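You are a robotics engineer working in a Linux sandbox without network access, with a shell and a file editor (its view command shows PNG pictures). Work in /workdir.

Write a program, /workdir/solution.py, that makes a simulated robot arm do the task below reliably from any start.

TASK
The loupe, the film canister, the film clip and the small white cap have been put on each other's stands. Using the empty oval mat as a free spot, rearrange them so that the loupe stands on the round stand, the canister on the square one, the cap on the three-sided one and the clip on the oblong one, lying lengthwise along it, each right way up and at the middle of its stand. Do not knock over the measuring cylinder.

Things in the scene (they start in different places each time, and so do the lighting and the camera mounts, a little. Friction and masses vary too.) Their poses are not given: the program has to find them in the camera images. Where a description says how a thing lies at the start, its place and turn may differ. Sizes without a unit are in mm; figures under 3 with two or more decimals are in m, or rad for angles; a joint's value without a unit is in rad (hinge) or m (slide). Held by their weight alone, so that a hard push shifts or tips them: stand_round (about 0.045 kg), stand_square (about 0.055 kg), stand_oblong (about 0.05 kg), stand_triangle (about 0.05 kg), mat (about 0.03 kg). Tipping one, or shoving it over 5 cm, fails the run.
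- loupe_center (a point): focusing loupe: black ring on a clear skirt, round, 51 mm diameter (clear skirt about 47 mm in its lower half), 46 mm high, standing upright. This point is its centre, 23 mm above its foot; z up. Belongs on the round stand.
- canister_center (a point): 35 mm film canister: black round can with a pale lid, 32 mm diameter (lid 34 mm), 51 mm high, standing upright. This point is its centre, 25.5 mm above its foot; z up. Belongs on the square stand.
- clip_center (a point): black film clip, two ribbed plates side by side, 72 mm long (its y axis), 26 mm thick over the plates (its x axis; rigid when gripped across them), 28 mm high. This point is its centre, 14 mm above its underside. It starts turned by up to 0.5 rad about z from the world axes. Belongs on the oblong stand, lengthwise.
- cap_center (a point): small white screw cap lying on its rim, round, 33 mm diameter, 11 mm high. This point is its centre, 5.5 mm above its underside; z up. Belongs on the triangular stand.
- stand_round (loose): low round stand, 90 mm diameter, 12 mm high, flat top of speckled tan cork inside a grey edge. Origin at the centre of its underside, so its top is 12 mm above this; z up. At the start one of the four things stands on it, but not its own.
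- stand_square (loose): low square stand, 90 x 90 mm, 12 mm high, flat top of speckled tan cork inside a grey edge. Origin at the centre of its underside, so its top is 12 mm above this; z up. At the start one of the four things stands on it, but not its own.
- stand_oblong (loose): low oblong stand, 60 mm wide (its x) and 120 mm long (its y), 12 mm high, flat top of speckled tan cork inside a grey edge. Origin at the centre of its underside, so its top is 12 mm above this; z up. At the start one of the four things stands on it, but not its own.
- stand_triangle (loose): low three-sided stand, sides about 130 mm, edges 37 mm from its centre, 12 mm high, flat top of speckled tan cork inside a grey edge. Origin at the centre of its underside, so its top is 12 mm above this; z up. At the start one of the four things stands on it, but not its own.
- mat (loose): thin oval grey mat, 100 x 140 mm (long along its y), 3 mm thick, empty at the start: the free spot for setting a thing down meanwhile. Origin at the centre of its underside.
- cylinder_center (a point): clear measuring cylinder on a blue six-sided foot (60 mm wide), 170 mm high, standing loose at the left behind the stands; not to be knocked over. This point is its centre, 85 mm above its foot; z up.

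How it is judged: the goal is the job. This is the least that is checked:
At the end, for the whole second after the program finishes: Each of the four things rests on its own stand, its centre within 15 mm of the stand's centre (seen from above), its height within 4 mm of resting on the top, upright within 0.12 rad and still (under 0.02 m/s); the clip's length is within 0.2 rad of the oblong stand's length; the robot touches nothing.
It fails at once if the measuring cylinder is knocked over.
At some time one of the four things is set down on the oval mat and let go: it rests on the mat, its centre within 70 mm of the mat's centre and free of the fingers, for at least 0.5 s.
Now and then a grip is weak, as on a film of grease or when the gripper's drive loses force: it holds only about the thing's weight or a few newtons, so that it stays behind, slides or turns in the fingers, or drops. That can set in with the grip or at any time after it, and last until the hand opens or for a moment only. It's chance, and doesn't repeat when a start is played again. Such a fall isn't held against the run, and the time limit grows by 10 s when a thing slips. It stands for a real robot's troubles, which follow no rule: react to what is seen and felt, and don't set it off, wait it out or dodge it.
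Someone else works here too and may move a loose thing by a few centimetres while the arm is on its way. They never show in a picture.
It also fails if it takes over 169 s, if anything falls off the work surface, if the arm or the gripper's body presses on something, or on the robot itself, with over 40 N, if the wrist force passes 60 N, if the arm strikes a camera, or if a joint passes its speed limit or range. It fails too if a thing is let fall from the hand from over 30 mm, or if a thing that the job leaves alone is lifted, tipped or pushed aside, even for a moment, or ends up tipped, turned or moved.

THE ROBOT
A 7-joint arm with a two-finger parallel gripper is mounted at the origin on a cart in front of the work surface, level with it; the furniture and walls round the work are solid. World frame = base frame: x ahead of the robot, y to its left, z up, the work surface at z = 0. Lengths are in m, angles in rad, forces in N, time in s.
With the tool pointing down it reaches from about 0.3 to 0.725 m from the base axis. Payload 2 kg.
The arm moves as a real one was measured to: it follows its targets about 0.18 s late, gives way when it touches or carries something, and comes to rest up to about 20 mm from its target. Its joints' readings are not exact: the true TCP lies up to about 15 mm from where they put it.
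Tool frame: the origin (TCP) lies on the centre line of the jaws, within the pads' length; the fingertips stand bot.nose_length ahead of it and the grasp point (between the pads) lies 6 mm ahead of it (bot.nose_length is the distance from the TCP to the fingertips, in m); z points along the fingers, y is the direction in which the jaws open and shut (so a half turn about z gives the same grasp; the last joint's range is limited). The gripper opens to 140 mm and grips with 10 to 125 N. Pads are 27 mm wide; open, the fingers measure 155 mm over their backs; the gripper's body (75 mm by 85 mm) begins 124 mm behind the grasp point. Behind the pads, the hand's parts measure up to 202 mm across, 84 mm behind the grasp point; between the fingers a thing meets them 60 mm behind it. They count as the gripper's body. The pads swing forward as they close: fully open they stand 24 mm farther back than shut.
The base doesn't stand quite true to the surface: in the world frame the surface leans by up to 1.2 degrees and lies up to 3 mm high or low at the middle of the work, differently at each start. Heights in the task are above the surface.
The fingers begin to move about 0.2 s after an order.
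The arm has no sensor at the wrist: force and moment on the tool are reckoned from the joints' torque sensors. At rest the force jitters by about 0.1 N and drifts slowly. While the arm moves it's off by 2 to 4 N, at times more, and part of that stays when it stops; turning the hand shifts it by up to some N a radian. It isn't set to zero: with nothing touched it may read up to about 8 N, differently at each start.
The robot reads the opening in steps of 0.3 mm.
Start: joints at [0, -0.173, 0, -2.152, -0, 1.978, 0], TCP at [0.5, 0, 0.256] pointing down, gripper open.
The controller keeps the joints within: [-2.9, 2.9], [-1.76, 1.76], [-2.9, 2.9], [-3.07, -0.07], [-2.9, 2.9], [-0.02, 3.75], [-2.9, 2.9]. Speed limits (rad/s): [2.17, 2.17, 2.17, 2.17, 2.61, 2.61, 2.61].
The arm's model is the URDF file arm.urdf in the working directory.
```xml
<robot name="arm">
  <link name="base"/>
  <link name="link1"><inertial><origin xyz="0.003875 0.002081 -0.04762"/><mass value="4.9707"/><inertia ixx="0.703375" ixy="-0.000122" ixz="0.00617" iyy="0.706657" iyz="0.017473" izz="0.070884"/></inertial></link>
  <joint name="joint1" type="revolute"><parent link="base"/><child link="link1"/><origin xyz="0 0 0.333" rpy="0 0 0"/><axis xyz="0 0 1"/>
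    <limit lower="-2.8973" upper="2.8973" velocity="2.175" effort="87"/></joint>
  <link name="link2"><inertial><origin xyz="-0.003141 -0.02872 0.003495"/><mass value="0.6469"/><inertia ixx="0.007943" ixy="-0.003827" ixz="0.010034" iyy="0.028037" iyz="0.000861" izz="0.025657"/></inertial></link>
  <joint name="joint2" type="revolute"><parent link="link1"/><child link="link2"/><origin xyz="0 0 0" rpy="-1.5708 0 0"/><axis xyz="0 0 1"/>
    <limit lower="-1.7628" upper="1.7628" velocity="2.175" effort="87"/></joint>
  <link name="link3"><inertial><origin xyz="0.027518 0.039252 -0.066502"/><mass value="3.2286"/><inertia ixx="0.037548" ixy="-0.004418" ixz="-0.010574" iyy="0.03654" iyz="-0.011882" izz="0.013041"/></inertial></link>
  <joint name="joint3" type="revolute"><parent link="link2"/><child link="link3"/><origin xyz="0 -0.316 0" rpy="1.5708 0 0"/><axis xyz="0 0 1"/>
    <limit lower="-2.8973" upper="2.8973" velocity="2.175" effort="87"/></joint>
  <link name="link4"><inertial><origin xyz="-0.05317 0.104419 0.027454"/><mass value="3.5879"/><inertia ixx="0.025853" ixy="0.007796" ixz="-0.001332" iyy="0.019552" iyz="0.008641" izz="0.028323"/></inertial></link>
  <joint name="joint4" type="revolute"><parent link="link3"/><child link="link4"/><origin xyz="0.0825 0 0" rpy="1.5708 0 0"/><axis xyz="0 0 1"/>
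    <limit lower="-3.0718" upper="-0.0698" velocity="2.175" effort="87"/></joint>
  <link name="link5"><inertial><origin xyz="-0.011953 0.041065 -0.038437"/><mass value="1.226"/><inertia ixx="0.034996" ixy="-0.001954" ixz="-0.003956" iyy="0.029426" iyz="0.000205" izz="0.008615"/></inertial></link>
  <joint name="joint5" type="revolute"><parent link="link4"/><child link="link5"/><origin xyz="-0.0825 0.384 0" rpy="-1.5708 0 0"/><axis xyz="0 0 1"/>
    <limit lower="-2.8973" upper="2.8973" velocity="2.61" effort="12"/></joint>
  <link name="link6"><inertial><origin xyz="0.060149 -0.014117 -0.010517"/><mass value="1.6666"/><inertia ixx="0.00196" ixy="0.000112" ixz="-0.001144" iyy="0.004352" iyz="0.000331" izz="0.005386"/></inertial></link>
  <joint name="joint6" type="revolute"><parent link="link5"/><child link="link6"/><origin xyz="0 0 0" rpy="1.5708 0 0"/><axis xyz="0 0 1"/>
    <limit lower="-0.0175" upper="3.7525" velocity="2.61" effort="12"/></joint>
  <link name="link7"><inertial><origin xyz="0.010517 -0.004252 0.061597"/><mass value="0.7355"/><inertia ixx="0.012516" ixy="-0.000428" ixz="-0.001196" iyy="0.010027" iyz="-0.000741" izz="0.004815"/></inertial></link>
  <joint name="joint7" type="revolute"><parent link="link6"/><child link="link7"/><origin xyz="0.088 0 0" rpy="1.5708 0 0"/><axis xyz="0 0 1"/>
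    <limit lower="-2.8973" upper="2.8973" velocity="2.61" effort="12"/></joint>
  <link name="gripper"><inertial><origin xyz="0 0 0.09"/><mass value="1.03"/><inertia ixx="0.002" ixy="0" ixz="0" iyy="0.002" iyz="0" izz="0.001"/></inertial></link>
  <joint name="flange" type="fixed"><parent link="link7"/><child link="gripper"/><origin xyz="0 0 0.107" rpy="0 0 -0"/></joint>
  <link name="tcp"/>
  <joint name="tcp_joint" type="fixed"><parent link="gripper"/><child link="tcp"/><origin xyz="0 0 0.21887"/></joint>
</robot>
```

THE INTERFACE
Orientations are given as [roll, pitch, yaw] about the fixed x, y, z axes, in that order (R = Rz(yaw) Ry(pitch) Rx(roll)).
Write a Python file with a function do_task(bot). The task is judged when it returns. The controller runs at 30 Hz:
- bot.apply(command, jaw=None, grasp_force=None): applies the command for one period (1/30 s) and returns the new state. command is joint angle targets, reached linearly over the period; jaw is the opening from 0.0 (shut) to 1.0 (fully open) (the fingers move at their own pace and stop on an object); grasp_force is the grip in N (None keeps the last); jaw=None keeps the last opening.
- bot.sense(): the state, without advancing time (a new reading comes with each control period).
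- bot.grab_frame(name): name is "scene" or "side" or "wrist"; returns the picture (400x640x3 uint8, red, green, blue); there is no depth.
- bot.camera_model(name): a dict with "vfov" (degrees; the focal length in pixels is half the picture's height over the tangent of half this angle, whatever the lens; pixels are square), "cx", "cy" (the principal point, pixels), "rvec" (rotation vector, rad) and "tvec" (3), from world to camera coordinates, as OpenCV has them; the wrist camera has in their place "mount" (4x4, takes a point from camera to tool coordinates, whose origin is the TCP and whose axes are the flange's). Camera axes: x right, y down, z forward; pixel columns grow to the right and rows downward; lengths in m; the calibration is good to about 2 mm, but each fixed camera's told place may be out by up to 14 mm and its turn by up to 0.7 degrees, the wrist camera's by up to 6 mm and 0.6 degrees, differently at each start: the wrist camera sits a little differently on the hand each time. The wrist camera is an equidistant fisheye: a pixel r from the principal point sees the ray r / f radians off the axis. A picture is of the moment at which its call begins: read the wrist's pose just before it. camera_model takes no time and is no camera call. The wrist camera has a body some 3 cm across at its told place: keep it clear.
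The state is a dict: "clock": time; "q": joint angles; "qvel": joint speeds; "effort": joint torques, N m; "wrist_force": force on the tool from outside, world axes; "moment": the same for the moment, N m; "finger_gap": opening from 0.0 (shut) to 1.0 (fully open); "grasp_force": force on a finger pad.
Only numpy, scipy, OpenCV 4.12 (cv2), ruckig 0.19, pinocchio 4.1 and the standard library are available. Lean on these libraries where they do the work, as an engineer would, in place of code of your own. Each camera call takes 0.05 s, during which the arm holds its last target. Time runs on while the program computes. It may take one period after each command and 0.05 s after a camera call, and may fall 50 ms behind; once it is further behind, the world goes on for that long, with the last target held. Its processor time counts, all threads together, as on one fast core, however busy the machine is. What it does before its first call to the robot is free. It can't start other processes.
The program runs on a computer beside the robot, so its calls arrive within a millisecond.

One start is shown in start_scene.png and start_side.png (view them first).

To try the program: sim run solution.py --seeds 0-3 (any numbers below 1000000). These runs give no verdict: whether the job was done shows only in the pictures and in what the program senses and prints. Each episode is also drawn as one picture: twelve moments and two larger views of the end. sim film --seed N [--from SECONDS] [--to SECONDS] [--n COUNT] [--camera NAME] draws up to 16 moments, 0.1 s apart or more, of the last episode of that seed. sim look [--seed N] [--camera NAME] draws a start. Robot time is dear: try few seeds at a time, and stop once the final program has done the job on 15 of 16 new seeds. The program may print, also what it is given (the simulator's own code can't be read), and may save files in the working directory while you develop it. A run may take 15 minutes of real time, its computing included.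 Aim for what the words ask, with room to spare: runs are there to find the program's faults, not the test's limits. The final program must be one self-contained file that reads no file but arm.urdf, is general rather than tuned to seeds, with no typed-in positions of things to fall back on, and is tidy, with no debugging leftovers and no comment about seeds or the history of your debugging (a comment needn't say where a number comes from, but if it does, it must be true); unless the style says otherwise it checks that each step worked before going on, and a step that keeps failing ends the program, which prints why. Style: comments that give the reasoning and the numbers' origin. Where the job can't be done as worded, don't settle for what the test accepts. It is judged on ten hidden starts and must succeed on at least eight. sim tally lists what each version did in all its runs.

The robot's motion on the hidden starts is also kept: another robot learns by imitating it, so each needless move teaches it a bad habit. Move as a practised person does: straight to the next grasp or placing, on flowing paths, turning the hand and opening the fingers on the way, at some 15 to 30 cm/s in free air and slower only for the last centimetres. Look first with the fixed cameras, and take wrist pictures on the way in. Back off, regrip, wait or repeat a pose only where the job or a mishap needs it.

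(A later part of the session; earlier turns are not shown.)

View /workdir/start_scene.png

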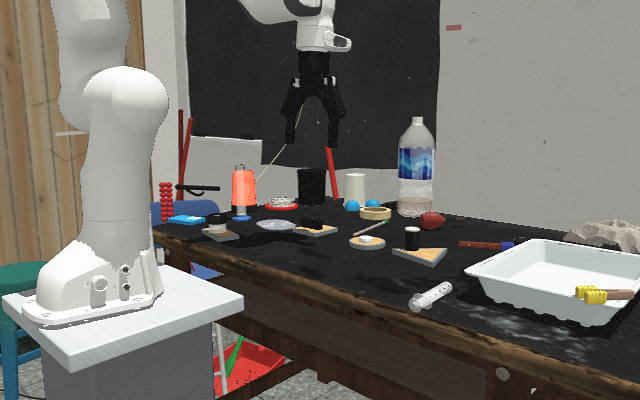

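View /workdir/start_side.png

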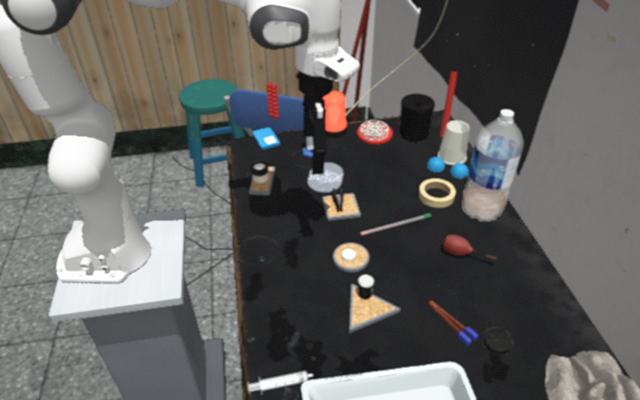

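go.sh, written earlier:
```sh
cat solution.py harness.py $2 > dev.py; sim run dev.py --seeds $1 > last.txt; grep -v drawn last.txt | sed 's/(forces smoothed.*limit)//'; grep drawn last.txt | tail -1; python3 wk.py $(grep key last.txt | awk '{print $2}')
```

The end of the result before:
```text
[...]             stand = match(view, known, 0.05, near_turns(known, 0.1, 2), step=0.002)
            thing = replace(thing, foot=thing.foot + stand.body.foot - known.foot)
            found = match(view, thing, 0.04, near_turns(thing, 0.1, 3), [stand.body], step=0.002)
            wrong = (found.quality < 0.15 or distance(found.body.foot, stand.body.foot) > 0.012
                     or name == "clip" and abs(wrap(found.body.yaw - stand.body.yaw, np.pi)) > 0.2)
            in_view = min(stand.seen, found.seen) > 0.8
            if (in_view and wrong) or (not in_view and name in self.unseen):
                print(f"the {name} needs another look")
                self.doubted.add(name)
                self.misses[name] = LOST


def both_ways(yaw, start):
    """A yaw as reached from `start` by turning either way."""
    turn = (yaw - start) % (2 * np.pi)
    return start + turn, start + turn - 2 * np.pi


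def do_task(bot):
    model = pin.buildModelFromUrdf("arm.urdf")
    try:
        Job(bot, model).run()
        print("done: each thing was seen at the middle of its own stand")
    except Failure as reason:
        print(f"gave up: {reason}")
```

View /workdir/pics/part_1_2010.png

```bash
cd /workdir && sed -n '1,400p' solution.py
```

```bash
cd /workdir && sed -n '645,1020p' solution.py; cat go.sh harness.py an.py mq.py
```

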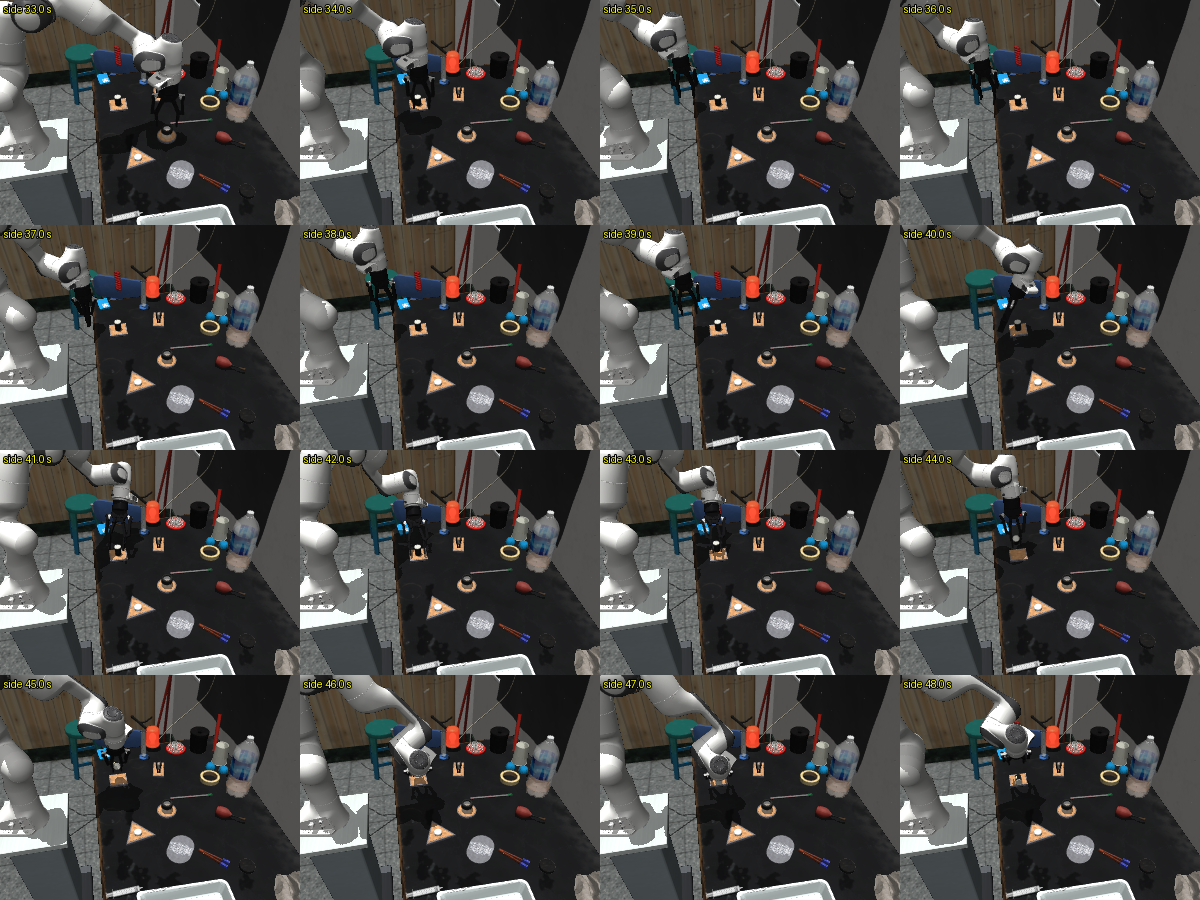

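```text
"""Put the loupe, the canister, the clip and the cap back on their own stands.

Seeing: every body is a few convex parts of known size and colour. A picture is
resampled onto a level plane, and the body's drawn likeness is slid over it. The side
camera gives the layout; the wrist camera, calibrated on the fingertips, follows each
target all the way in, which cancels the errors of the joints and of the mounts.

Doing: a thing whose stand is free goes there; if there is none, one is parked on the mat.
The next step is always chosen from where things were last seen, so a slip or a moved
thing needs no plan of its own.

Units are m, rad, s and N.
"""
from collections import deque
from dataclasses import dataclass, replace
from functools import cached_property, partial
from itertools import combinations, cycle, permutations, product, repeat

import cv2
import numpy as np
import pinocchio as pin
import ruckig
from scipy.ndimage import gaussian_filter, map_coordinates, maximum_filter

cv2.setNumThreads(1)  # all threads' time is charged, so more of them gain nothing


class Failure(Exception):
    """A step keeps failing; the message says which."""


def rot(yaw, pitch=0.0, roll=0.0):
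    return pin.rpy.rpyToMatrix(float(roll), float(pitch), float(yaw))


def wrap(angle, period=2 * np.pi):
    return (angle + period / 2) % period - period / 2


def ramp(value, low, high):
    return np.clip((value - low) / (high - low), 0, 1)


def distance(a, b):
    """Distance seen from above."""
    return float(np.hypot(a[0] - b[0], a[1] - b[1]))


# ---------------------------------------------------------------------------- shapes

DARK, PALE, CORK, BLUE = range(4)
UPSIDE_DOWN = "loupe, upside down"


def ngon(radius, n=24):
    angle = np.arange(n) * 2 * np.pi / n
    return radius * np.c_[np.cos(angle), np.sin(angle)]


def rect(half_x, half_y):
    return np.array([[1, -1], [1, 1], [-1, 1], [-1, -1]]) * [half_x, half_y]


def prism(outline, *heights):
    return np.vstack([np.c_[outline, np.full(len(outline), z)] for z in heights])


def stand_outlines(inset):
    return {"round": ngon(0.045 - inset, 48),
            "square": rect(0.045 - inset, 0.045 - inset),
            "oblong": rect(0.030 - inset, 0.060 - inset),
            "triangle": ngon(2 * (0.037 - inset), 3)}


@dataclass
class Shape:
    parts: list                 # (vertices, colour, weight) of each convex part
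    height: float
    width: float                # for a thing: across the jaws
    period: float = 0.0         # turn after which it looks the same; 0 if round
    outline: np.ndarray = None  # a support's top, anticlockwise
    edge: np.ndarray = None     # the line on that top which pictures show best


def make_shapes():
    """Outer sizes are the task's. The 4 mm grey edge, the lens, the lid's depth and the
    clip's plates and spring were measured in wrist pictures."""
    shapes = {}
    periods = {"round": 0, "square": np.pi / 2, "oblong": np.pi, "triangle": 2 * np.pi / 3}
    corks = stand_outlines(0.004)
    for name, outline in stand_outlines(0).items():
        parts = [(prism(outline, 0, 0.012), PALE, 0.5), (prism(corks[name], 0.012), CORK, 1)]
        shapes[name] = Shape(parts, 0.012, 0.09, periods[name], outline, corks[name])
    oval = ngon(0.05, 48) @ rot(np.pi / 48)[:2, :2].T
    oval[:, 1] += 0.02 * np.sign(oval[:, 1])
    shapes["mat"] = Shape([(prism(oval, 0.003), PALE, 1)], 0.003, 0.1, np.pi, oval, oval)
    # The loupe's clear skirt hardly shows under its ring, but is bright when out in the light.
    for name, skirt in ("loupe", 0.3), ("loupe, lying", 1):
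        shapes[name] = Shape([(prism(ngon(0.0235), 0, 0.021), PALE, skirt),
                              (prism(ngon(0.025), 0.021, 0.046), DARK, 1),
                              (prism(ngon(0.016), 0.044), PALE, 1)], 0.046, 0.051)
    shapes[UPSIDE_DOWN] = Shape([(prism(ngon(0.025), 0, 0.025), DARK, 1),
                                 (prism(ngon(0.0235), 0.025, 0.046), PALE, 1),
                                 (prism(ngon(0.019), 0.04), DARK, 0.3),
                                 (prism(ngon(0.014), 0.041), PALE, 1)], 0.046, 0.051)
    # The canister's label goes only part of the way round, so there is a look for either side.
    for name, band in ("canister", DARK), ("canister, label up", PALE):
        shapes[name] = Shape([(prism(ngon(0.016), 0, 0.013), DARK, 1),
                              (prism(ngon(0.016), 0.013, 0.033), band, 0.6),
                              (prism(ngon(0.016), 0.033, 0.045), DARK, 1),
                              (prism(ngon(0.017), 0.045, 0.051), PALE, 1)], 0.051, 0.033)
    shapes["cap"] = Shape([(prism(ngon(0.0165), 0, 0.011), PALE, 1)], 0.011, 0.033)
    plate = np.array([[0.002, -0.036], [0.0065, -0.036], [0.0135, 0.036], [0.008, 0.036]])
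    shapes["clip"] = Shape([(prism(plate, 0, 0.028), DARK, 1),
                            (prism(plate * [-1, 1], 0, 0.028), DARK, 1),
                            (prism(ngon(0.005) + [0, 0.002], 0.004, 0.024), PALE, 0.5)],
                           0.028, 0.026, 2 * np.pi)
    shapes["cylinder"] = Shape([(prism(ngon(0.028), 0, 0.008), BLUE, 1),
                                (prism(ngon(0.013), 0.008, 0.04), PALE, 0.3)], 0.17, 0.03)
    return shapes


SHAPES = make_shapes()
HOME = {"loupe": "round", "canister": "square", "clip": "oblong", "cap": "triangle"}
# The other ways in which pictures can tell that a fallen thing rests: (lying, look).
FALLEN = {"loupe": [(True, "loupe, lying"), (False, UPSIDE_DOWN)],
          "canister": [(True, "canister"), (True, "canister, label up")]}


@dataclass
class Body:
    name: str
    foot: np.ndarray     # the point of the surface under its centre
    yaw: float = 0.0
    lying: bool = False  # tipped over, so that its top points along its yaw
    look: str = ""       # the shape to draw, if not its name's

    @property
    def shape(self):
        return SHAPES[self.look or self.name]

    @property
    def height(self):
        return self.shape.width if self.lying else self.shape.height

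    @property
    def fallen(self):
        return self.lying or self.look == UPSIDE_DOWN

    @property
    def top(self):
        return self.foot[2] + self.height

    @property
    def centre(self):
        return self.foot + [0, 0, self.height / 2]

    @property
    def period(self):
        return 2 * np.pi if self.lying else self.shape.period

    def parts(self):
        turn, centre = rot(self.yaw, self.lying * np.pi / 2), self.centre
        return [((points - [0, 0, self.shape.height / 2]) @ turn.T + centre, colour, weight)
                for points, colour, weight in self.shape.parts]

    def corners(self):
        return np.vstack([points for points, _, _ in self.parts()])

    def depth_inside(self, point):
        """How far a point lies inside this support's outline (negative outside)."""
        local = (np.asarray(point[:2]) - self.foot[:2]) @ rot(self.yaw)[:2, :2]
        return cv2.pointPolygonTest(np.float32(self.shape.outline), tuple(local), True)


JAW_SPAN = 0.14
PAD_HALF_WIDTH = 0.0135
FINGER_THICKNESS = 0.0075  # (155 mm over the backs - 140 mm opening) / 2


def setback(gap):
    """How far the fingertips stand behind their shut position: the arc of a 100 mm link
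    whose start angle is chosen to give the stated 24 mm at full opening."""
    return 0.1 * (np.sqrt(1 - 0.048 ** 2) - np.sqrt(1 - (gap / 0.2 - 0.048) ** 2))


def hand_parts(gap):
    """Convex parts that cover the hand as the wrist camera sees it. The hand frame has the
    tool's axes and its origin between the shut fingertips."""
    tip, inner = -setback(gap), gap / 2
    finger = prism(rect(PAD_HALF_WIDTH, 0.004) + [0, inner + 0.004], tip, tip - 0.07)
    links = np.vstack([prism(rect(0.019, 0.016) + [0, inner + 0.016], tip - 0.06, tip - 0.08),
                       prism(rect(0.019, 0.035) + [0, 0.04], -0.155)])
    palm = np.vstack([prism(rect(0.008, 0.0425), -0.143), prism(rect(0.0375, 0.0425), -0.18)])
    return [finger, links, finger * [1, -1, 1], links * [1, -1, 1], palm]


# ---------------------------------------------------------------------------- seeing

class View:
    """One picture, the pose of its camera, and which of its pixels are blocked."""

    def __init__(self, image, model, pose, q=None):
        self.image, self.pose, self.fisheye = image, pose, "mount" in model
        self.q = q  # the joint readings that go with a wrist picture
        self.focal = image.shape[0] / 2 / np.tan(np.radians(model["vfov"]) / 2)
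        self.principal = np.array([model["cx"], model["cy"]])
        self.open = np.full(image.shape[:2], 255, np.uint8)

    @property
    def eye(self):
        return self.pose[:3, 3]

    @cached_property
    def gain(self):
        """The factor that undoes the camera's changing exposure, by bringing the lit table to
        level 50. Shadows cover more of the work area than things do, hence the 65th centile."""
        grid = np.mgrid[0.34:0.74:0.02, -0.36:0.37:0.02, 0:1].reshape(3, 1, -1).transpose(1, 2, 0)
        pixels = np.float32(self.project(grid))
        levels = cv2.remap(self.image, pixels, None, cv2.INTER_NEAREST)[..., 1]
        levels = levels[cv2.remap(self.open, pixels, None, cv2.INTER_NEAREST) > 0]
        return 50 / float(np.clip(np.percentile(np.r_[levels, 50], 65), 25, 80))

    def faces(self, point):
        """Whether a point is in the picture and seen steeply enough (55 degrees) to measure."""
        pixel = self.project(point)
        return (distance(point, self.eye) < 1.43 * (self.eye[2] - point[2])
                and (pixel > 0).all() and (pixel < self.open.shape[::-1]).all())

    def project(self, points, pose=None):
        pose = self.pose if pose is None else pose
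        p = (points - pose[:3, 3]) @ pose[:3, :3]
        if self.fisheye:
            radius = np.sqrt(p[..., 0] ** 2 + p[..., 1] ** 2) + 1e-12
            scale = np.arctan2(radius, p[..., 2]) / radius
        else:
            scale = 1 / p[..., 2]
        return p[..., :2] * (self.focal * scale)[..., None] + self.principal

    def block(self, points, margin):
        """Mark a convex solid, grown by a margin in pixels, as blocking the view."""
        hull = cv2.convexHull(np.int32(np.round(self.project(points))))
        cv2.fillConvexPoly(self.open, hull, 0)
        cv2.polylines(self.open, [hull], True, 0, 2 * margin)

    def cast(self, points, z):
        """Where the rays through some points meet the level plane at height z."""
        rays = points - self.eye
        return self.eye[:2] + rays[:, :2] * (z - self.eye[2]) / rays[:, 2:]


@dataclass
class Patch:
    """A grid on a level plane as one view sees it: columns along x, rows along y."""
    view: View
    corner: np.ndarray
    size: np.ndarray
    z: float
    step: float

    def sample(self):
        """The picture on this grid, and how far each cell is in plain view."""
        xs, ys = (self.corner[i] + self.step * np.arange(self.size[i]) for i in (0, 1))
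        grid = np.stack(np.broadcast_arrays(xs[None], ys[:, None], self.z), -1)
        pixels = np.float32(self.view.project(grid))
        return (np.float32(cv2.remap(self.view.image, pixels, None, cv2.INTER_LINEAR,
                                     borderMode=cv2.BORDER_REPLICATE)) * self.view.gain,
                np.float32(cv2.remap(self.view.open, pixels, None, cv2.INTER_LINEAR)) / 255)

    def draw(self, parts, fine=1):
        """Parts painted far to near, a channel for each colour, supersampled `fine` times."""
        canvas = np.zeros((self.size[1] * fine, self.size[0] * fine, 4), np.uint8)
        for points, colour, weight in sorted(
                parts, key=lambda part: -np.linalg.norm(part[0].mean(0) - self.view.eye)):
            cells = ((self.view.cast(points, self.z) - self.corner) / self.step + 0.5) * fine - 0.5
            paint = [255 * weight * (channel == colour) for channel in range(4)]
            cv2.fillConvexPoly(canvas, cv2.convexHull(np.int32(cells * 16)), paint, shift=4)
        canvas = cv2.resize(canvas, tuple(map(int, self.size)), interpolation=cv2.INTER_AREA)
        return np.float32(canvas) / 255


def colours(rgb, step):
    """Soft shares of DARK, PALE, CORK and BLUE. The limits lie between the levels seen in
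    the pictures; hues are taken as ratios, which the hand's shadow leaves unchanged."""
    red, green, blue = cv2.split(rgb)
    # Blur lightens thin black parts on a bright ground, so they are judged against it.
    thin = np.ones([int(0.012 / step) | 1] * 2, np.uint8)
    ground = cv2.morphologyEx(green, cv2.MORPH_CLOSE, thin)
    plain = ramp(green / (ground + 1), 0.55, 0.75)
    lit = ramp(green, 62, 95) * plain
    cork = (ramp((np.minimum(red, green) - blue) / (green + 10), 0.08, 0.17) * plain
            * ramp(red, 62, 88) * ramp(red / (green + 1), 1.7, 1.5))  # tan, but not orange
    azure = (ramp((blue - green) / (blue + 10), 0.12, 0.22) * ramp(blue, 70, 100)
             * ramp((green - red) / (abs(blue - red) + 1), 0.52, 0.44))  # blue, but not cyan
    rest = 1 - cork - azure
    grey = ramp(abs(red - blue) / (np.maximum(red, blue) + 10), 0.45, 0.3)  # vivid is not pale
    return cv2.merge([rest * (1 - lit), rest * lit * grey, cork, azure])


def edge_field(rgb, step):
    """A field whose sum over a region is the length, in m, of that region's border along
    which the picture is brighter inside (by Gauss's theorem). Blue parts white from cork
    best, and its logarithm lets black show against the dark table."""
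    level = cv2.GaussianBlur(np.log(rgb[..., 2] + 10), (0, 0), 0.7)
    dy, dx = np.gradient(level)
    norm = np.sqrt(dx ** 2 + dy ** 2 + 0.08 ** 2)
    return -(np.gradient(dx / norm, axis=1) + np.gradient(dy / norm, axis=0)) * step


def peak_offset(values, i):
    """Offset from i of the top of the parabola through three neighbouring values."""
    if not 0 < i < len(values) - 1:
        return 0.0
    a, b, c = values[i - 1:i + 2]
    return float((a - c) / (2 * (a - 2 * b + c) - 1e-15))


@dataclass
class Match:
    body: Body
    score: float    # area of picture that the body explains better than its background
    quality: float  # that, as a share of what a perfect likeness would explain
    seen: float     # share of the body in plain view
    at_stake: float  # what a perfect likeness would score: little for pale on pale

    @property
    def credible(self):
        return self.quality > LIKELY[self.body.name] and self.score > TELLING / 4


EDGE_WORTH = 0.002  # a matching edge counts like a matching strip this wide


def match(view, body, radius, turns=(0.0,), under=(), beside=(), step=0.0015):
    """The best place for a body within `radius` of where it is thought to be, trying the
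    evenly spaced `turns`. The supports `under` it are its background; pixels taken by the
    bodies `beside` it are left out."""
    z = body.centre[2]
    poses = [replace(body, yaw=body.yaw + turn).parts() for turn in turns]
    extent = view.cast(np.vstack([part[0] for parts in poses for part in parts]), z)
    size = np.int32(np.ptp(extent, axis=0) / step) + 5
    reach = int(radius / step)
    small = Patch(view, extent.min(0) - 2 * step, size, z, step)
    large = Patch(view, small.corner - reach * step, size + 2 * reach, z, step)

    rgb, visible = large.sample()
    if beside:
        others = [(part[0], DARK, 1) for other in beside for part in other.parts()]
        visible *= 1 - cv2.dilate(large.draw(others)[..., DARK], None)
    background = large.draw([(p, colour, 1) for b in under for p, colour, _ in b.parts()])
    background[..., DARK] = 1 - background[..., PALE] - background[..., CORK]
    shares = colours(rgb, step)
    gain = (shares - np.einsum("ijk,ijk->ij", shares, background)[..., None]) * step ** 2
    rims = cv2.morphologyEx(background[..., DARK], cv2.MORPH_GRADIENT, np.ones((5, 5), np.uint8))
    edges = EDGE_WORTH * edge_field(rgb, step) * (1 - rims)  # a support's own edge proves nothing
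    gain[..., PALE] += edges
    gain[..., DARK] -= edges
    gain[..., CORK] += 0.6 * shares[..., DARK] * step ** 2  # black things may stand on cork
    gain = cv2.split(gain * visible[..., None])

    used = {colour for _, colour, _ in body.shape.parts}
    likenesses = [small.draw(parts, fine=2) for parts in poses]
    scores = np.array([sum(cv2.matchTemplate(gain[c], likeness[..., c], cv2.TM_CCORR)
                           for c in used) for likeness in likenesses])
    k, row, col = np.unravel_index(scores.argmax(), scores.shape)
    shift = np.array([col + peak_offset(scores[k, row], col) - reach,
                      row + peak_offset(scores[k, :, col], row) - reach, 0]) * step
    turn = np.interp(k + peak_offset(scores.max((1, 2)), k), range(len(turns)), turns)

    likeness, window = likenesses[k], np.s_[row:row + size[1], col:col + size[0]]
    dark_border, pale_border = (np.hypot(*np.gradient(likeness[..., c])) for c in (DARK, PALE))
    border = dark_border + pale_border * (1 - 0.7 * background[window][..., PALE])
    border *= (1 - rims[window]) * step
    ideal = (likeness * (1 - background[window])).sum(-1) * step ** 2 + EDGE_WORTH * border
    in_view = float((ideal * visible[window]).sum())
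    score = float(scores[k, row, col])
    return Match(replace(body, foot=body.foot + shift, yaw=body.yaw + turn),
                 score, score / (in_view + 1e-6), in_view / float(ideal.sum()), in_view)


def all_turns(body, spacing=0.2):
    count = max(1, int(np.ceil(body.period / spacing)))
    return (np.arange(count) - count // 2) * body.period / count


def near_turns(body, spacing, each_way):
    return spacing * np.arange(-each_way, each_way + 1) if body.period else (0.0,)


def dot_line(corners, spacing):
    """Evenly spaced points along a polyline, and each one's neighbour 0.1 mm further on."""
    along = np.r_[0, np.cumsum(np.linalg.norm(np.diff(corners, axis=0), axis=1))]
    at = np.arange(spacing / 2, along[-1] - spacing / 4, spacing)
    return np.array([[np.interp(at + ahead, along, axis) for axis in corners.T]
                     for ahead in (0, 1e-4)]).transpose(0, 2, 1)


def left_normals(here, ahead):
    normal = (ahead - here)[:, ::-1] * [1, -1]
    return normal / np.linalg.norm(normal, axis=1, keepdims=True)
```

```text

SUPPORTS = [*HOME.values(), "mat"]
# Match qualities. In close wrist pictures, things on supports gave 0.4 to 1.0, while shadows
# passed for the all-black clip with typically 0.1 to 0.2.
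SURE = 0.45
LIKELY = {"loupe": 0.25, "canister": 0.2, "cap": 0.25, "clip": 0.28}
TELLING = 0.02 ** 2  # a picture with less area at stake cannot tell where a thing is
UNKNOWN_PLACE = np.square([0.02, 0.02, 0.3])  # variance of a support's x, y and yaw


class Scene:
    """Where everything is. One Kalman filter holds the arm's calibration and, for each
    support, its x, y, yaw and the swell of its edge (blur and glare shift an edge a little).
    The supports lie flat on one table and have known sizes, so each wrist picture of them
    tells how the hand really stands."""

    def __init__(self, bot, arm):
        self.bot, self.arm = bot, arm
        self.models = {name: bot.camera_model(name) for name in ("side", "wrist")}
        known = len(CALIBRATION_SPREAD)
        self.slots = {name: known + 4 * i + np.arange(4) for i, name in enumerate(SUPPORTS)}
        self.covariance = np.diag(np.r_[CALIBRATION_SPREAD ** 2,
                                        np.tile([*UNKNOWN_PLACE, 0.2 ** 2], len(SUPPORTS))])
        self.estimate = np.zeros(len(self.covariance))
        arm.calibration = self.estimate[:known]  # a view: the arm sees every update
        # The joints' errors, and the swells in pixels, start near where the filter settled in
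        # trial runs.
        self.estimate[:7] = [0, -0.006, 0.003, -0.003, 0.03, -0.014, 0.004]
        self.estimate[known + 3::4] = [0.8 if name == "mat" else -0.55 for name in SUPPORTS]
        self.side_shift = np.zeros(3)
        self.things = {}  # those not in the hand
        self.cylinder = None
        self.opening_scene = None  # the first side view, with its supports and its things

        side = self.side_view()
        image = bot.grab_frame("wrist")
        told = arm.nose.inverse().homogeneous @ self.models["wrist"]["mount"]
        self.mount = calibrate_mount(image, self.models["wrist"], told, arm.gap)
        self.survey(side, self.wrist_view(image))

    def survey(self, side, wrist):
        """Find everything at the start. What the fingers hide from one camera the other sees."""
        views = [side, wrist]

        def on_table(name, spot):
            body = Body(name, spot)
            return [match(view, body, 0.045, all_turns(body), step=0.003) for view in views]

        def on_stand(name, stand):
            """Each view's own fit of the stand is used, as the two differ by a centimetre."""
            stands = [m.body for m in found[stand]]
            things = [Body(name, s.foot + [0, 0, s.height]) for s in stands]
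            return [match(view, thing, 0.045, all_turns(thing, 0.26), [s], step=0.0025)
                    for view, thing, s in zip(views, things, stands)]

        found = assign(HOME.values(), blobs(views, CORK, 0.08, 6), on_table)
        found |= assign(["mat"], blobs(views, PALE, 0.1, 4), on_table)
        shifts = [b.body.foot - a.body.foot for a, b in found.values()]
        weights = [max(min(m.quality * m.seen ** 4 for m in pair), 1e-6) for pair in found.values()]
        self.side_shift = np.average(shifts, 0, weights)
        found |= assign(HOME, HOME.values(), on_stand)
        found |= assign(["cylinder"], blobs(views, BLUE, 0.06, 3), on_table)
        self.opening_scene = side, *([found[name][0].body for name in names]
                                     for names in (SUPPORTS, HOME))

        for name, pair in found.items():
            pair[0].body = replace(pair[0].body, foot=pair[0].body.foot + self.side_shift)
            best = clearest(pair)
            if name in SUPPORTS:
                if best.quality < (0.6 if name == "mat" else 0.1):  # only the mat is bare
                    raise Failure(f"the pictures do not show this support: {name}")
                self.estimate[self.slots[name][:3]] = *best.body.foot[:2], best.body.yaw
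            elif name in HOME:
                self.things[name] = best.body
            else:
                self.cylinder = best.body
        for name in sorted(SUPPORTS, key=lambda name: -found[name][1].seen):
            self.track_support(wrist, name)

    def support(self, name):
        x, y, yaw, _ = self.estimate[self.slots[name]]
        return Body(name, np.array([x, y, 0.0]), yaw)

    def supports(self):
        return [self.support(name) for name in SUPPORTS]

    def support_under(self, point):
        """The support of a thing centred on a point; None for the bare table. No thing fits
        on the table within 12 mm of a stand, so one seen there is on its edge."""
        best = max(self.supports(), key=lambda support: support.depth_inside(point))
        return best.name if best.depth_inside(point) > -0.012 else None

    def surface(self, point):
        name = self.support_under(point)
        return SHAPES[name].height if name else 0.0

    def neighbours(self, body, within=0.15):
        return [thing for thing in self.things.values()
                if thing.name != body.name and distance(thing.foot, body.foot) < within]

    def camera(self, q, calibration):
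        nod = pin.SE3(rot(0, *calibration[10:12]), np.zeros(3))
        return (self.arm.hand(q, calibration) * nod).homogeneous @ self.mount

    def block_hand(self, view, hand, margin):
        for points in hand_parts(self.arm.gap):
            view.block(points @ hand.rotation.T + hand.translation, margin)

    def wrist_view(self, image=None):
        q = self.bot.sense()["q"]
        image = self.bot.grab_frame("wrist") if image is None else image
        # The joints' errors are let wander, so that the newest pictures count the most.
        self.covariance[range(7), range(7)] += 0.0005 ** 2
        view = View(image, self.models["wrist"], self.camera(q, self.arm.calibration), q)
        self.block_hand(view, self.arm.hand(q), 2)
        return view

    def side_view(self):
        model = self.models["side"]
        pose = pin.SE3(pin.exp3(model["rvec"]), model["tvec"]).inverse().homogeneous
        pose[:3, 3] += self.side_shift
        view = View(self.bot.grab_frame("side"), model, pose)
        hand = self.arm.hand()
        self.block_hand(view, hand, 4)
        joints = [placement.translation for placement in self.arm.data.oMi[4:]]
        palm = hand.act(np.array([0, 0, -0.2]))
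        for ends in ([palm, joints[-1]], joints):
            view.block(np.array(ends), 45)  # wrist and forearm: 8 cm at 0.9 m from the camera
        return view

    def shift_estimate(self, change):
        """Change the filter's estimate; things go along with the support they are on."""
        for thing in self.things.values():
            name = self.support_under(thing.foot)
            if name:
                thing.foot[:2] += change[self.slots[name][:2]]
        self.estimate += change

    def track_support(self, view, name):
        """Update the filter from a support's edge, if a wrist picture shows enough of it."""
        support, slots = self.support(name), self.slots[name]
        if not view.faces(support.foot):
            return False
        rough = match(view, support, 0.06, near_turns(support, 0.25, 2), step=0.003)
        if rough.seen < 0.3 or rough.quality < 0.2:
            return False
        usable = view.open.copy()
        for thing in self.neighbours(support):
            cover = view.project(thing.corners())
            cv2.fillConvexPoly(usable, cv2.convexHull(np.int32(cover)), 0)
        mix = [0, 1, 0] if name == "mat" else [0.5, 0.5, -1]  # brightness, or yellowness
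        level = cv2.transform(np.float32(view.image), np.float32([mix]))
        edge = prism(support.shape.edge, support.height)
        dots = dot_line(np.vstack([edge, edge[:1]]), 0.003)

        # A support found far from its place has been moved. It starts afresh there, lest the
        # jump be taken for an error of the arm.
        jump, covariance = np.zeros_like(self.estimate), self.covariance.copy()
        (dx, dy, _), turn = rough.body.foot - support.foot, rough.body.yaw - support.yaw
        if np.hypot(dx, dy) > 0.005 or abs(turn) > 0.1:
            jump[slots[:3]] = dx, dy, turn
            covariance[slots[:3], slots[:3]] += UNKNOWN_PLACE
        active = np.r_[:len(CALIBRATION_SPREAD), slots]
        start, prior = (self.estimate + jump)[active], covariance[np.ix_(active, active)]

        def pixels(change):
            values = start + change
            x, y, yaw, swell = values[-4:]
            line = view.project(dots @ rot(yaw).T + [x, y, 0], self.camera(view.q, values))
            return line - swell * left_normals(*line)

        change, posterior, seen, fitted = fit_edges(level, usable, pixels, prior, (6, 2), 15)
        if fitted < max(0.3, 0.6 * seen):
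            return False
        gain = np.linalg.solve(prior, covariance[active]).T
        self.covariance = covariance - gain @ (prior - posterior) @ gain.T
        self.covariance = (self.covariance + self.covariance.T) / 2
        self.shift_estimate(jump + gain @ change)
        view.pose = self.camera(view.q, self.arm.calibration)
        return True

    def touched(self, point):
        """Gripping or setting down may nudge the support there."""
        name = self.support_under(point)
        if name:
            slots = self.slots[name][:3]
            self.covariance[slots, slots] += np.square([0.002, 0.002, 0.03])

    def locate(self, view, thing, radius, turns, step=0.0015):
        """Match a thing, and set it on the surface that lies there along the line of sight."""
        under = [s for s in self.supports() if distance(s.foot, thing.foot) < 1.5 * radius + 0.13]
        beside = self.neighbours(thing, radius + 0.15)
        found = match(view, thing, radius, turns, under, beside, step)
        centre = found.body.centre
        z = self.surface(centre)
        found.body.foot = np.r_[view.cast(centre[None], z + thing.height / 2)[0], z]
        return found

    def track_thing(self, view, name):
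        """Follow a thing in a wrist picture: True if it is seen, False if it is missing from
        around its place, None if the picture cannot tell."""
        thing = self.things[name]
        if not view.faces(thing.foot):
            return None
        found = self.locate(view, thing, 0.012, near_turns(thing, 0.07, 2))
        if found.seen < 0.6 or found.at_stake < TELLING:
            return None
        if found.quality < SURE:
            rough = self.locate(view, thing, 0.06, all_turns(thing, 0.3), 0.003).body
            other = self.locate(view, rough, 0.008, near_turns(thing, 0.07, 2))
            if other.seen > 0.6 and other.score > max(1.3 * found.score, TELLING / 2):
                found = other
        if found.quality < LIKELY[name]:
            return False
        self.things[name] = found.body
        return True

    def track_cylinder(self, view):
        if view.faces(self.cylinder.foot):
            found = match(view, self.cylinder, 0.06, step=0.003)
            if found.quality > 0.5 and found.seen > 0.8:
                self.cylinder = found.body

    def block_clutter(self, view):
        """Leave open only the work area, less whatever else stood pale in it at the start."""
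        side, supports, things = self.opening_scene
        patch = Patch(side, np.array([0.3, -0.42]), np.array([120, 210]), 0.004, 0.004)
        ours = patch.draw([(body.corners(), DARK, 1) for body in supports + things])[..., DARK]
        bare = colours(patch.sample()[0], patch.step)[..., DARK]
        free = np.uint8(bare + cv2.dilate(ours, None, iterations=2) > 0.5)
        free = cv2.erode(free, None, iterations=3, borderValue=0)  # 12 mm for the camera's error
        shift = np.median([self.support(s.name).foot - s.foot for s in supports], 0)
        borders = [view.project(prism(patch.corner + patch.step * cells[:, 0], patch.z) + shift)
                   for cells in cv2.findContours(free, cv2.RETR_LIST, cv2.CHAIN_APPROX_NONE)[0]]
        view.open &= cv2.fillPoly(np.zeros_like(view.open), list(map(np.int32, borders)), 255)

    def search(self, view, name, around, radius):
        """The best likeness of a lost thing in a wide area, however it rests."""
        self.block_clutter(view)
        found = []
        for lying, look in [(False, name), *FALLEN.get(name, [])]:
            guess = Body(name, np.r_[around[:2], 0.006], 0.0, lying, look)
            rough = self.locate(view, guess, radius, all_turns(guess), 0.002).body
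            found.append(self.locate(view, rough, 0.015, all_turns(rough, 0.15)))
        return max(found, key=lambda m: m.score * abs(m.quality))


# ---------------------------------------------------------------------------- paths

HEADROOM = 0.015  # kept over whatever is passed
CREEP = 0.012     # the slow end of a descent
LITTER = 0.03     # height allowed for the unknown flat things that lie between the stands
# Room between the hand and the cylinder's axis (its wall is some 15 mm out): as wished, and
# the least at a stand close to it.
BERTH, LEAST_BERTH = 0.06, 0.022
SHARES = np.linspace(0, 1, 33)  # where a path is checked: every 2 cm or so on the longest
DETOURS = [(0, 0.5), *product((0.03, 0.06, 0.09, 0.12, 0.16), (0.5, 0.22, 0.78))]  # bow, peak


class Path:
    """A level path from a pose to a goal that may still shift. It may swing out by the vector
    `bow`, furthest at the share `peak` of the way."""

    def __init__(self, start, goal, bow, peak):
        self.start, self.bow = start, bow
        self.ahead = np.linspace(0, 1, 201)
        power = 1 / min(peak, 1 - peak)
        self.aside = ((self.ahead / peak) ** peak
                      * ((1 - self.ahead) / (1 - peak)) ** (1 - peak)) ** power
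        steps = (np.outer(np.diff(self.ahead), (goal - start)[:2])
                 + np.outer(np.diff(self.aside), bow[:2]))
        self.arc = np.r_[0, np.cumsum(np.linalg.norm(steps, axis=1) + 1e-9)]
        self.length = self.arc[-1]

    def at(self, share, goal):
        """The pose at a share of the path's length; for a column of shares, rows of poses."""
        ahead, aside = (np.interp(share * self.length, self.arc, table)
                        for table in (self.ahead, self.aside))
        return self.start + ahead * (goal - self.start) + aside * self.bow

    def samples(self, goal):
        """Poses at SHARES of it, to be safe all as low as the goal."""
        poses = self.at(SHARES[:, None], goal)
        poses[:, 2] = goal[2]
        return poses


def clearance(poses, gap, points):
    """For each pose, the least distance to the points from boxes round the fingers, their
    links, the wrist and its camera."""
    boxes = np.array([  # centre and half size, in the hand frame
        [[0, 0, -0.035], [PAD_HALF_WIDTH, gap / 2 + FINGER_THICKNESS, 0.035]],
        [[0, 0, -0.125], [0.02, max(gap / 2 + 0.035, 0.07), 0.06]],
        [[0, 0, -0.25], [0.045, 0.045, 0.107]],
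        [[-0.078, 0.018, -0.225], [0.02, 0.02, 0.02]]])
    local = np.array([(points - pose[:3]) @ orientation(pose) for pose in poses])
    outside = np.maximum(abs(local[:, :, None] - boxes[:, 0]) - boxes[:, 1], 0)
    return np.sqrt(np.square(outside).sum(-1).min((1, 2)))


def axis_points(body, count):
    return body.foot + np.outer(np.linspace(0, body.height, count), [0, 0, 1])


class Glide:
    """A move made of jerk-limited strands: progress along a path, a height, a slow creep below
    that height, and the goal's x, y and yaw. Each runs on its own, so that rising, crossing,
    descending and the corrections from pictures blend into one motion."""

    def __init__(self, path, goal):
        self.path = path
        # Turns are counted as lengths, so that they stay under 1.3 rad/s (pitch: 0.7 rad/s).
        # A bow counts extra, so that a tight curve is taken more slowly.
        self.length = max(path.length + np.linalg.norm(path.bow) / 2,
                          *(abs(goal - path.start)[3:] * [0.22, 0.4]), 1e-3)
        self.planner, self.trajectory = ruckig.Ruckig(6), ruckig.Trajectory(6)
        self.input = ruckig.InputParameter(6)
        self.input.synchronization = ruckig.Synchronization.No
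        self.input.current_position = [0.0, path.start[2], 0.0, *goal[[0, 1, 3]]]
        self.input.max_velocity = [0.27, 0.2, 0.035, 0.1, 0.1, 0.6]
        self.input.max_acceleration = [0.6, 0.5, 0.2, 0.35, 0.35, 3.0]
        self.input.max_jerk = [2.5, 2.5, 1.5, 2.0, 2.0, 20.0]
        self.share, self.speed, self.climb, self.time_left = 0.0, 0.0, 0.0, np.inf

    def advance(self, goal, crossing, height, creep, dt):
        """Go on by dt; returns the pose then and the one a period later."""
        self.input.target_position = [self.length * crossing, height, creep, *goal[[0, 1, 3]]]
        self.planner.calculate(self.input, self.trajectory)
        position, velocity, self.input.current_acceleration = self.trajectory.at_time(dt)
        self.input.current_position, self.input.current_velocity = position, velocity
        self.share, self.speed = position[0] / self.length, velocity[0]
        self.climb = velocity[1] - velocity[2]
        if crossing:
            self.time_left = self.trajectory.independent_min_durations[0] - dt
        poses = []
        for along, z, crept, x, y, yaw in position, self.trajectory.at_time(dt + PERIOD)[0]:
            poses.append(self.path.at(along / self.length, np.array([x, y, z, yaw, goal[4]])))
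            poses[-1][2] = z - crept
        return poses

    def behind(self, goal):
        """How far a fingertip would miss a goal that has not yet been caught up with."""
        *_, x, y, yaw = self.input.current_position
        return distance((x, y), goal) + 0.03 * abs(yaw - goal[3])

    def brake(self, goal, dt):
        self.input.control_interface = ruckig.ControlInterface.Velocity
        return self.advance(goal, False, 0.0, 0.0, dt)


# ---------------------------------------------------------------------------- the job

GRIP_FORCE = 30    # ample for such light things, and in the gripper's gentle range
WEAK_GRIP = 4.5    # in trials things stayed behind at 3 N on the pads and were carried at 5 N
LOST = 2           # close pictures in a row that lack a thing
# Height of the shut fingertips over a thing's foot: low, so that a pad which touches first
# slides the thing instead of tipping it, and so that a sliding thing has far to go.
GRIP_HEIGHT = {"loupe": 0.014, "canister": 0.016, "clip": 0.007, "cap": 0.0025}
# The opening read in good grips: a little under the widths, and the clip is held at its waist.
GRIP_READING = {"loupe": 0.048, "canister": 0.032, "clip": 0.021, "cap": 0.030}
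JAW_ROOM = 0.03    # opening beyond a thing's width
CENTRED = 0.008    # about half of the 15 mm and
ALIGNED = 0.1      # of the 0.2 rad that the task allows
MAX_TRIES = 12     # grasps of, and searches for, one thing
HOVER_HEIGHT = 0.12  # well clear of the things, with a wide view round the spot below


@dataclass
class Grip:
    """How a thing sits in the hand."""
    name: str
    offset: np.ndarray  # its centre, in the hand frame
    twist: float        # its yaw less the hand's
    gap: float
    pitch: float        # the hand's pitch at which it is upright
    overhang: float     # how far it reaches below the fingertips
cat solution.py harness.py $2 > dev.py; sim run dev.py --seeds $1 > last.txt; grep -v drawn last.txt | sed 's/(forces smoothed.*limit)//'; grep drawn last.txt | tail -1; python3 wk.py $(grep key last.txt | awk '{print $2}')

# ---- development harness (appended to a copy of solution.py)
import pickle, traceback, time
_do=do_task; LOG={'t':[],'f':[],'e':[]}; G={}
def ev(*a):
    LOG['e'].append('%.2f '%G['bot'].sense()['clock']+' '.join(np.array2string(x,precision=1,suppress_small=True,max_line_width=200) if isinstance(x,np.ndarray) else '%.2f'%x if isinstance(x,float) else str(x) for x in a))
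_print=print
def print(*a): ev('!!',*a); _print(LOG['e'][-1])
class Spy:
    def __init__(s,b): s.b=b
    def __getattr__(s,n): return getattr(s.b,n)
    def apply(s,c,j=None,f=None):
        flush(); st=s.b.apply(c,j,f); a=G.get('arm')
        LOG['t'].append((np.array(c),j,st,a.pose.copy(),a.hand(st['q']).translation.copy())); return st
DONE={'t':0,'f':0,'e':0}
def flush(all=False):
    for k in DONE:
        while DONE[k]<len(LOG[k])-(k=='f' and not all): pickle.dump((k,LOG[k][DONE[k]]),G['fh']); DONE[k]+=1
    G['fh'].flush()
def hook(cls,n,after):
    o=getattr(cls,n)
    def w(self,*a,**k):
        r=o(self,*a,**k); after(self,r,*a); return r
    setattr(cls,n,w)
def snap(sc,v):
    LOG['f'][-1].update(pose=v.pose.copy(),est=sc.estimate.copy(),bodies=[(b.name,b.foot.copy(),b.yaw,b.lying,b.look) for b in [*sc.supports(),*sc.things.values()]+([sc.cylinder] if getattr(sc,'cylinder',None) else [])])
def frame(sc,v,*a):
    LOG['f'].append(dict(t=G['bot'].sense()['clock'],jpg=cv2.imencode('.jpg',v.image,[cv2.IMWRITE_JPEG_QUALITY,96,cv2.IMWRITE_JPEG_SAMPLING_FACTOR,0x111111])[1],open=np.packbits(v.open),q=v.q,model=sc.models['wrist' if v.fisheye else 'side'],mount=getattr(sc,'mount',None))); snap(sc,v)
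hook(Arm,'__init__',lambda s,r,*a:G.update(arm=s))
hook(Scene,'wrist_view',frame);hook(Scene,'side_view',frame)
hook(Scene,'track_support',lambda s,r,v,n:(snap(s,v),ev('  sup',n,r,s.estimate[s.slots[n]]*[1e3,1e3,57.3,10],s.estimate[:12]*1e3)))
hook(Scene,'track_thing',lambda s,r,v,n:snap(s,v))
hook(Scene,'locate',lambda s,r,v,t,rad,*a:ev('  loc',t.name,rad,t.lying,r.body.foot*1e3,r.body.yaw*57.3,'q',r.quality,'s',r.seen,r.score*1e6))
hook(Job,'travel',lambda s,r,*a:ev('>travel',None if r is None else r*1e3,s.arm.pose*[1e3,1e3,1e3,57.3,57.3],'err',(s.arm.hand().translation-s.arm.pose[:3])*1e3,'push',s.arm.push))
hook(Job,'grasp',lambda s,r,n:ev('>pick',n,r,*([s.grip.offset*1e3,s.grip.gap*1e3,s.arm.state['grasp_force']] if r else [])))
hook(Job,'place',lambda s,r,n:ev('>place',n))
hook(Job,"follow_load",lambda s,r,v:ev("  load",s.grip.offset*1e3,s.grip.twist*57.3,s.arm.gap*1e3,s.arm.state["grasp_force"]))
hook(Job,'__init__',lambda s,r,*a:G.update(job=s))
def do_task(bot):
    G['bot']=bot; k='%05d'%(abs(bot.camera_model('side')['tvec'][0])*1e7%1e5); _print('key',k); G['fh']=open(f'data/run_{k}.pkl','wb')
    try: _do(Spy(bot))
    except Exception: print(traceback.format_exc())
    finally:
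        j=G.get('job')
        if j:
            print('END',*['%s %.1f'%(n,1e3*distance(t.foot,j.scene.support(HOME[n]).foot)) for n,t in j.scene.things.items()],'yaw',wrap(j.scene.things['clip'].yaw-j.scene.support('oblong').yaw,np.pi) if 'clip' in j.scene.things else None, j.tries.values())
        flush(True)
_match=match
def match(v,b,r,*a,**k):
    m=_match(v,b,r,*a,**k)
    if G.get('job') and (not v.fisheye or G['job'].grip and G['job'].grip.name==b.name): ev('  M' if v.fisheye else '  side',b.name,(m.body.foot-b.foot)*1e3,(m.body.yaw-b.yaw)*57.3,'q',m.quality,'s',m.seen)
    return m
def planned(s,r,aims):
    aim,path=r;g=aim();P=path.at(np.linspace(0,1,40)[:,None],g);P[:,2]=g[2]
    ev('>plan',path.start[:4]*[1e3,1e3,1e3,57.3],g[:4]*[1e3,1e3,1e3,57.3],'bow',path.bow[:2]*1e3,'cyl',s.scene.cylinder.foot[:2]*1e3,'clear',1e3*clearance(P,s.arm.gap if s.grip else s.arm.opening,axis_points(s.scene.cylinder,10)))
hook(Job,'plan',planned)
import pickle,sys
from solution import *
np.set_printoptions(precision=1,suppress=True,linewidth=200)
def load(k):
    L={'t':[],'f':[],'e':[]};f=open(f'data/run_{k}.pkl','rb')
    try:
        while 1:a,b=pickle.load(f);L[a].append(b)
    except Exception:pass
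    for f in L['f']:
        if 'jpg' in f:f['im']=cv2.imdecode(f['jpg'],1);f['open']=np.unpackbits(f['open']).reshape(400,640)*255
    return L
def view(f):
    v=View(f['im'],f['model'],f['pose'],f['q']);v.open=f['open'];return v
def show(f,k=1):
    v=view(f);im=cv2.resize(v.image,None,fx=k,fy=k,interpolation=cv2.INTER_CUBIC)
    cv2.drawContours(im,[c*k for c in cv2.findContours(255-v.open,cv2.RETR_LIST,cv2.CHAIN_APPROX_NONE)[0]],-1,(160,0,0))
    for b in f['bodies']:
        b=Body(*b)
        for p,c,w in b.parts():cv2.polylines(im,[cv2.convexHull(np.int32(((v.project(p)+.5)*k-.5)*16))],True,(0,255,0) if b.name in HOME else (255,0,255),1,cv2.LINE_AA,4)
    im=im[60*k:360*k,130*k:530*k].copy();cv2.putText(im,'%.2f'%f['t'],(5,20),0,.6,(255,255,0),2);return im
if __name__=='__main__':
    L=load(sys.argv[1]);m=sys.argv[2];a,b=map(float,sys.argv[3:5]) if len(sys.argv)>3 else (0,999)
    if m=='e':print('\n'.join(e for e in L['e'] if a<=float(e.split()[0])<=b))
    if m=='s':print('\n'.join(e for e in L['e'] if '>' in e or '!!' in e))
    if m=='t':
        for c,j,s,p,h in L['t'][::int(sys.argv[5]) if len(sys.argv)>5 else 1]:
            if a<=s['clock']<=b:print('%.2f'%s['clock'],p[:4]*[1e3,1e3,1e3,57.3],(h-p[:3])*1e3,'F%.1f j%.0f g%.1f %.1f'%(s['wrist_force'][2],j*140,s['finger_gap']*140,s['grasp_force']))
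    if m=='p':
        F=[f for f in L['f'] if a<=f['t']<=b];n=min(12,len(F));o=[show(F[int(i)]) for i in np.linspace(0,len(F)-1,n)];o+=[o[0]*0]*(-n%4)
        cv2.imwrite('pics/w.png',np.vstack([np.hstack(o[i:i+4]) for i in range(0,len(o),4)])[...,::-1])
    if m=='g':
        T=[x for x in L['t'] if a<=x[2]['clock']<=b];t=np.array([x[2]['clock'] for x in T]);H=np.array([x[4] for x in T]);P=np.array([x[3] for x in T])
        im=np.full((760,1600,3),255,np.uint8);X=(t-t[0])/(t[-1]-t[0])*1590
        def pl(y,o,k,c):cv2.line(im,(0,o),(1600,o),(200,200,200));cv2.polylines(im,[np.int32(np.c_[X,o-y*k])],False,c,1,cv2.LINE_AA)
        sp=lambda A:np.r_[0,np.linalg.norm(np.diff(A[:,:3],axis=0),axis=1)/np.diff(t)]
        pl(P[:,2],280,1500,(0,0,255));pl(H[:,2],280,1500,(0,0,0));pl(sp(P),560,700,(0,0,255));pl(sp(H),560,700,(0,0,0));F=np.array([x[2]['wrist_force'][2] for x in T]);pl(F-F[0],700,10,(255,0,0))
        for s in range(int(t[0])+1,int(t[-1])+1):cv2.putText(im,str(s),(int((s-t[0])/(t[-1]-t[0])*1590),755),0,.4,(0,0,0))
        cv2.imwrite('pics/g.png',im)
from an import *
o=[]
for a in sys.argv[1:]:
    k,ts=a.split(':');L=load(k)
    for t in ts.split(','):
        f=min([f for f in L['f'] if f['q'] is not None],key=lambda f:abs(f['t']-float(t)));o.append(np.vstack([show(f),cv2.convertScaleAbs(f['im'][60:360,130:530],alpha=1.6)]))
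o+=[o[0]*0]*(-len(o)%4);cv2.imwrite('pics/w.png',np.vstack([np.hstack(o[i:i+4]) for i in range(0,len(o),4)])[...,::-1])
```

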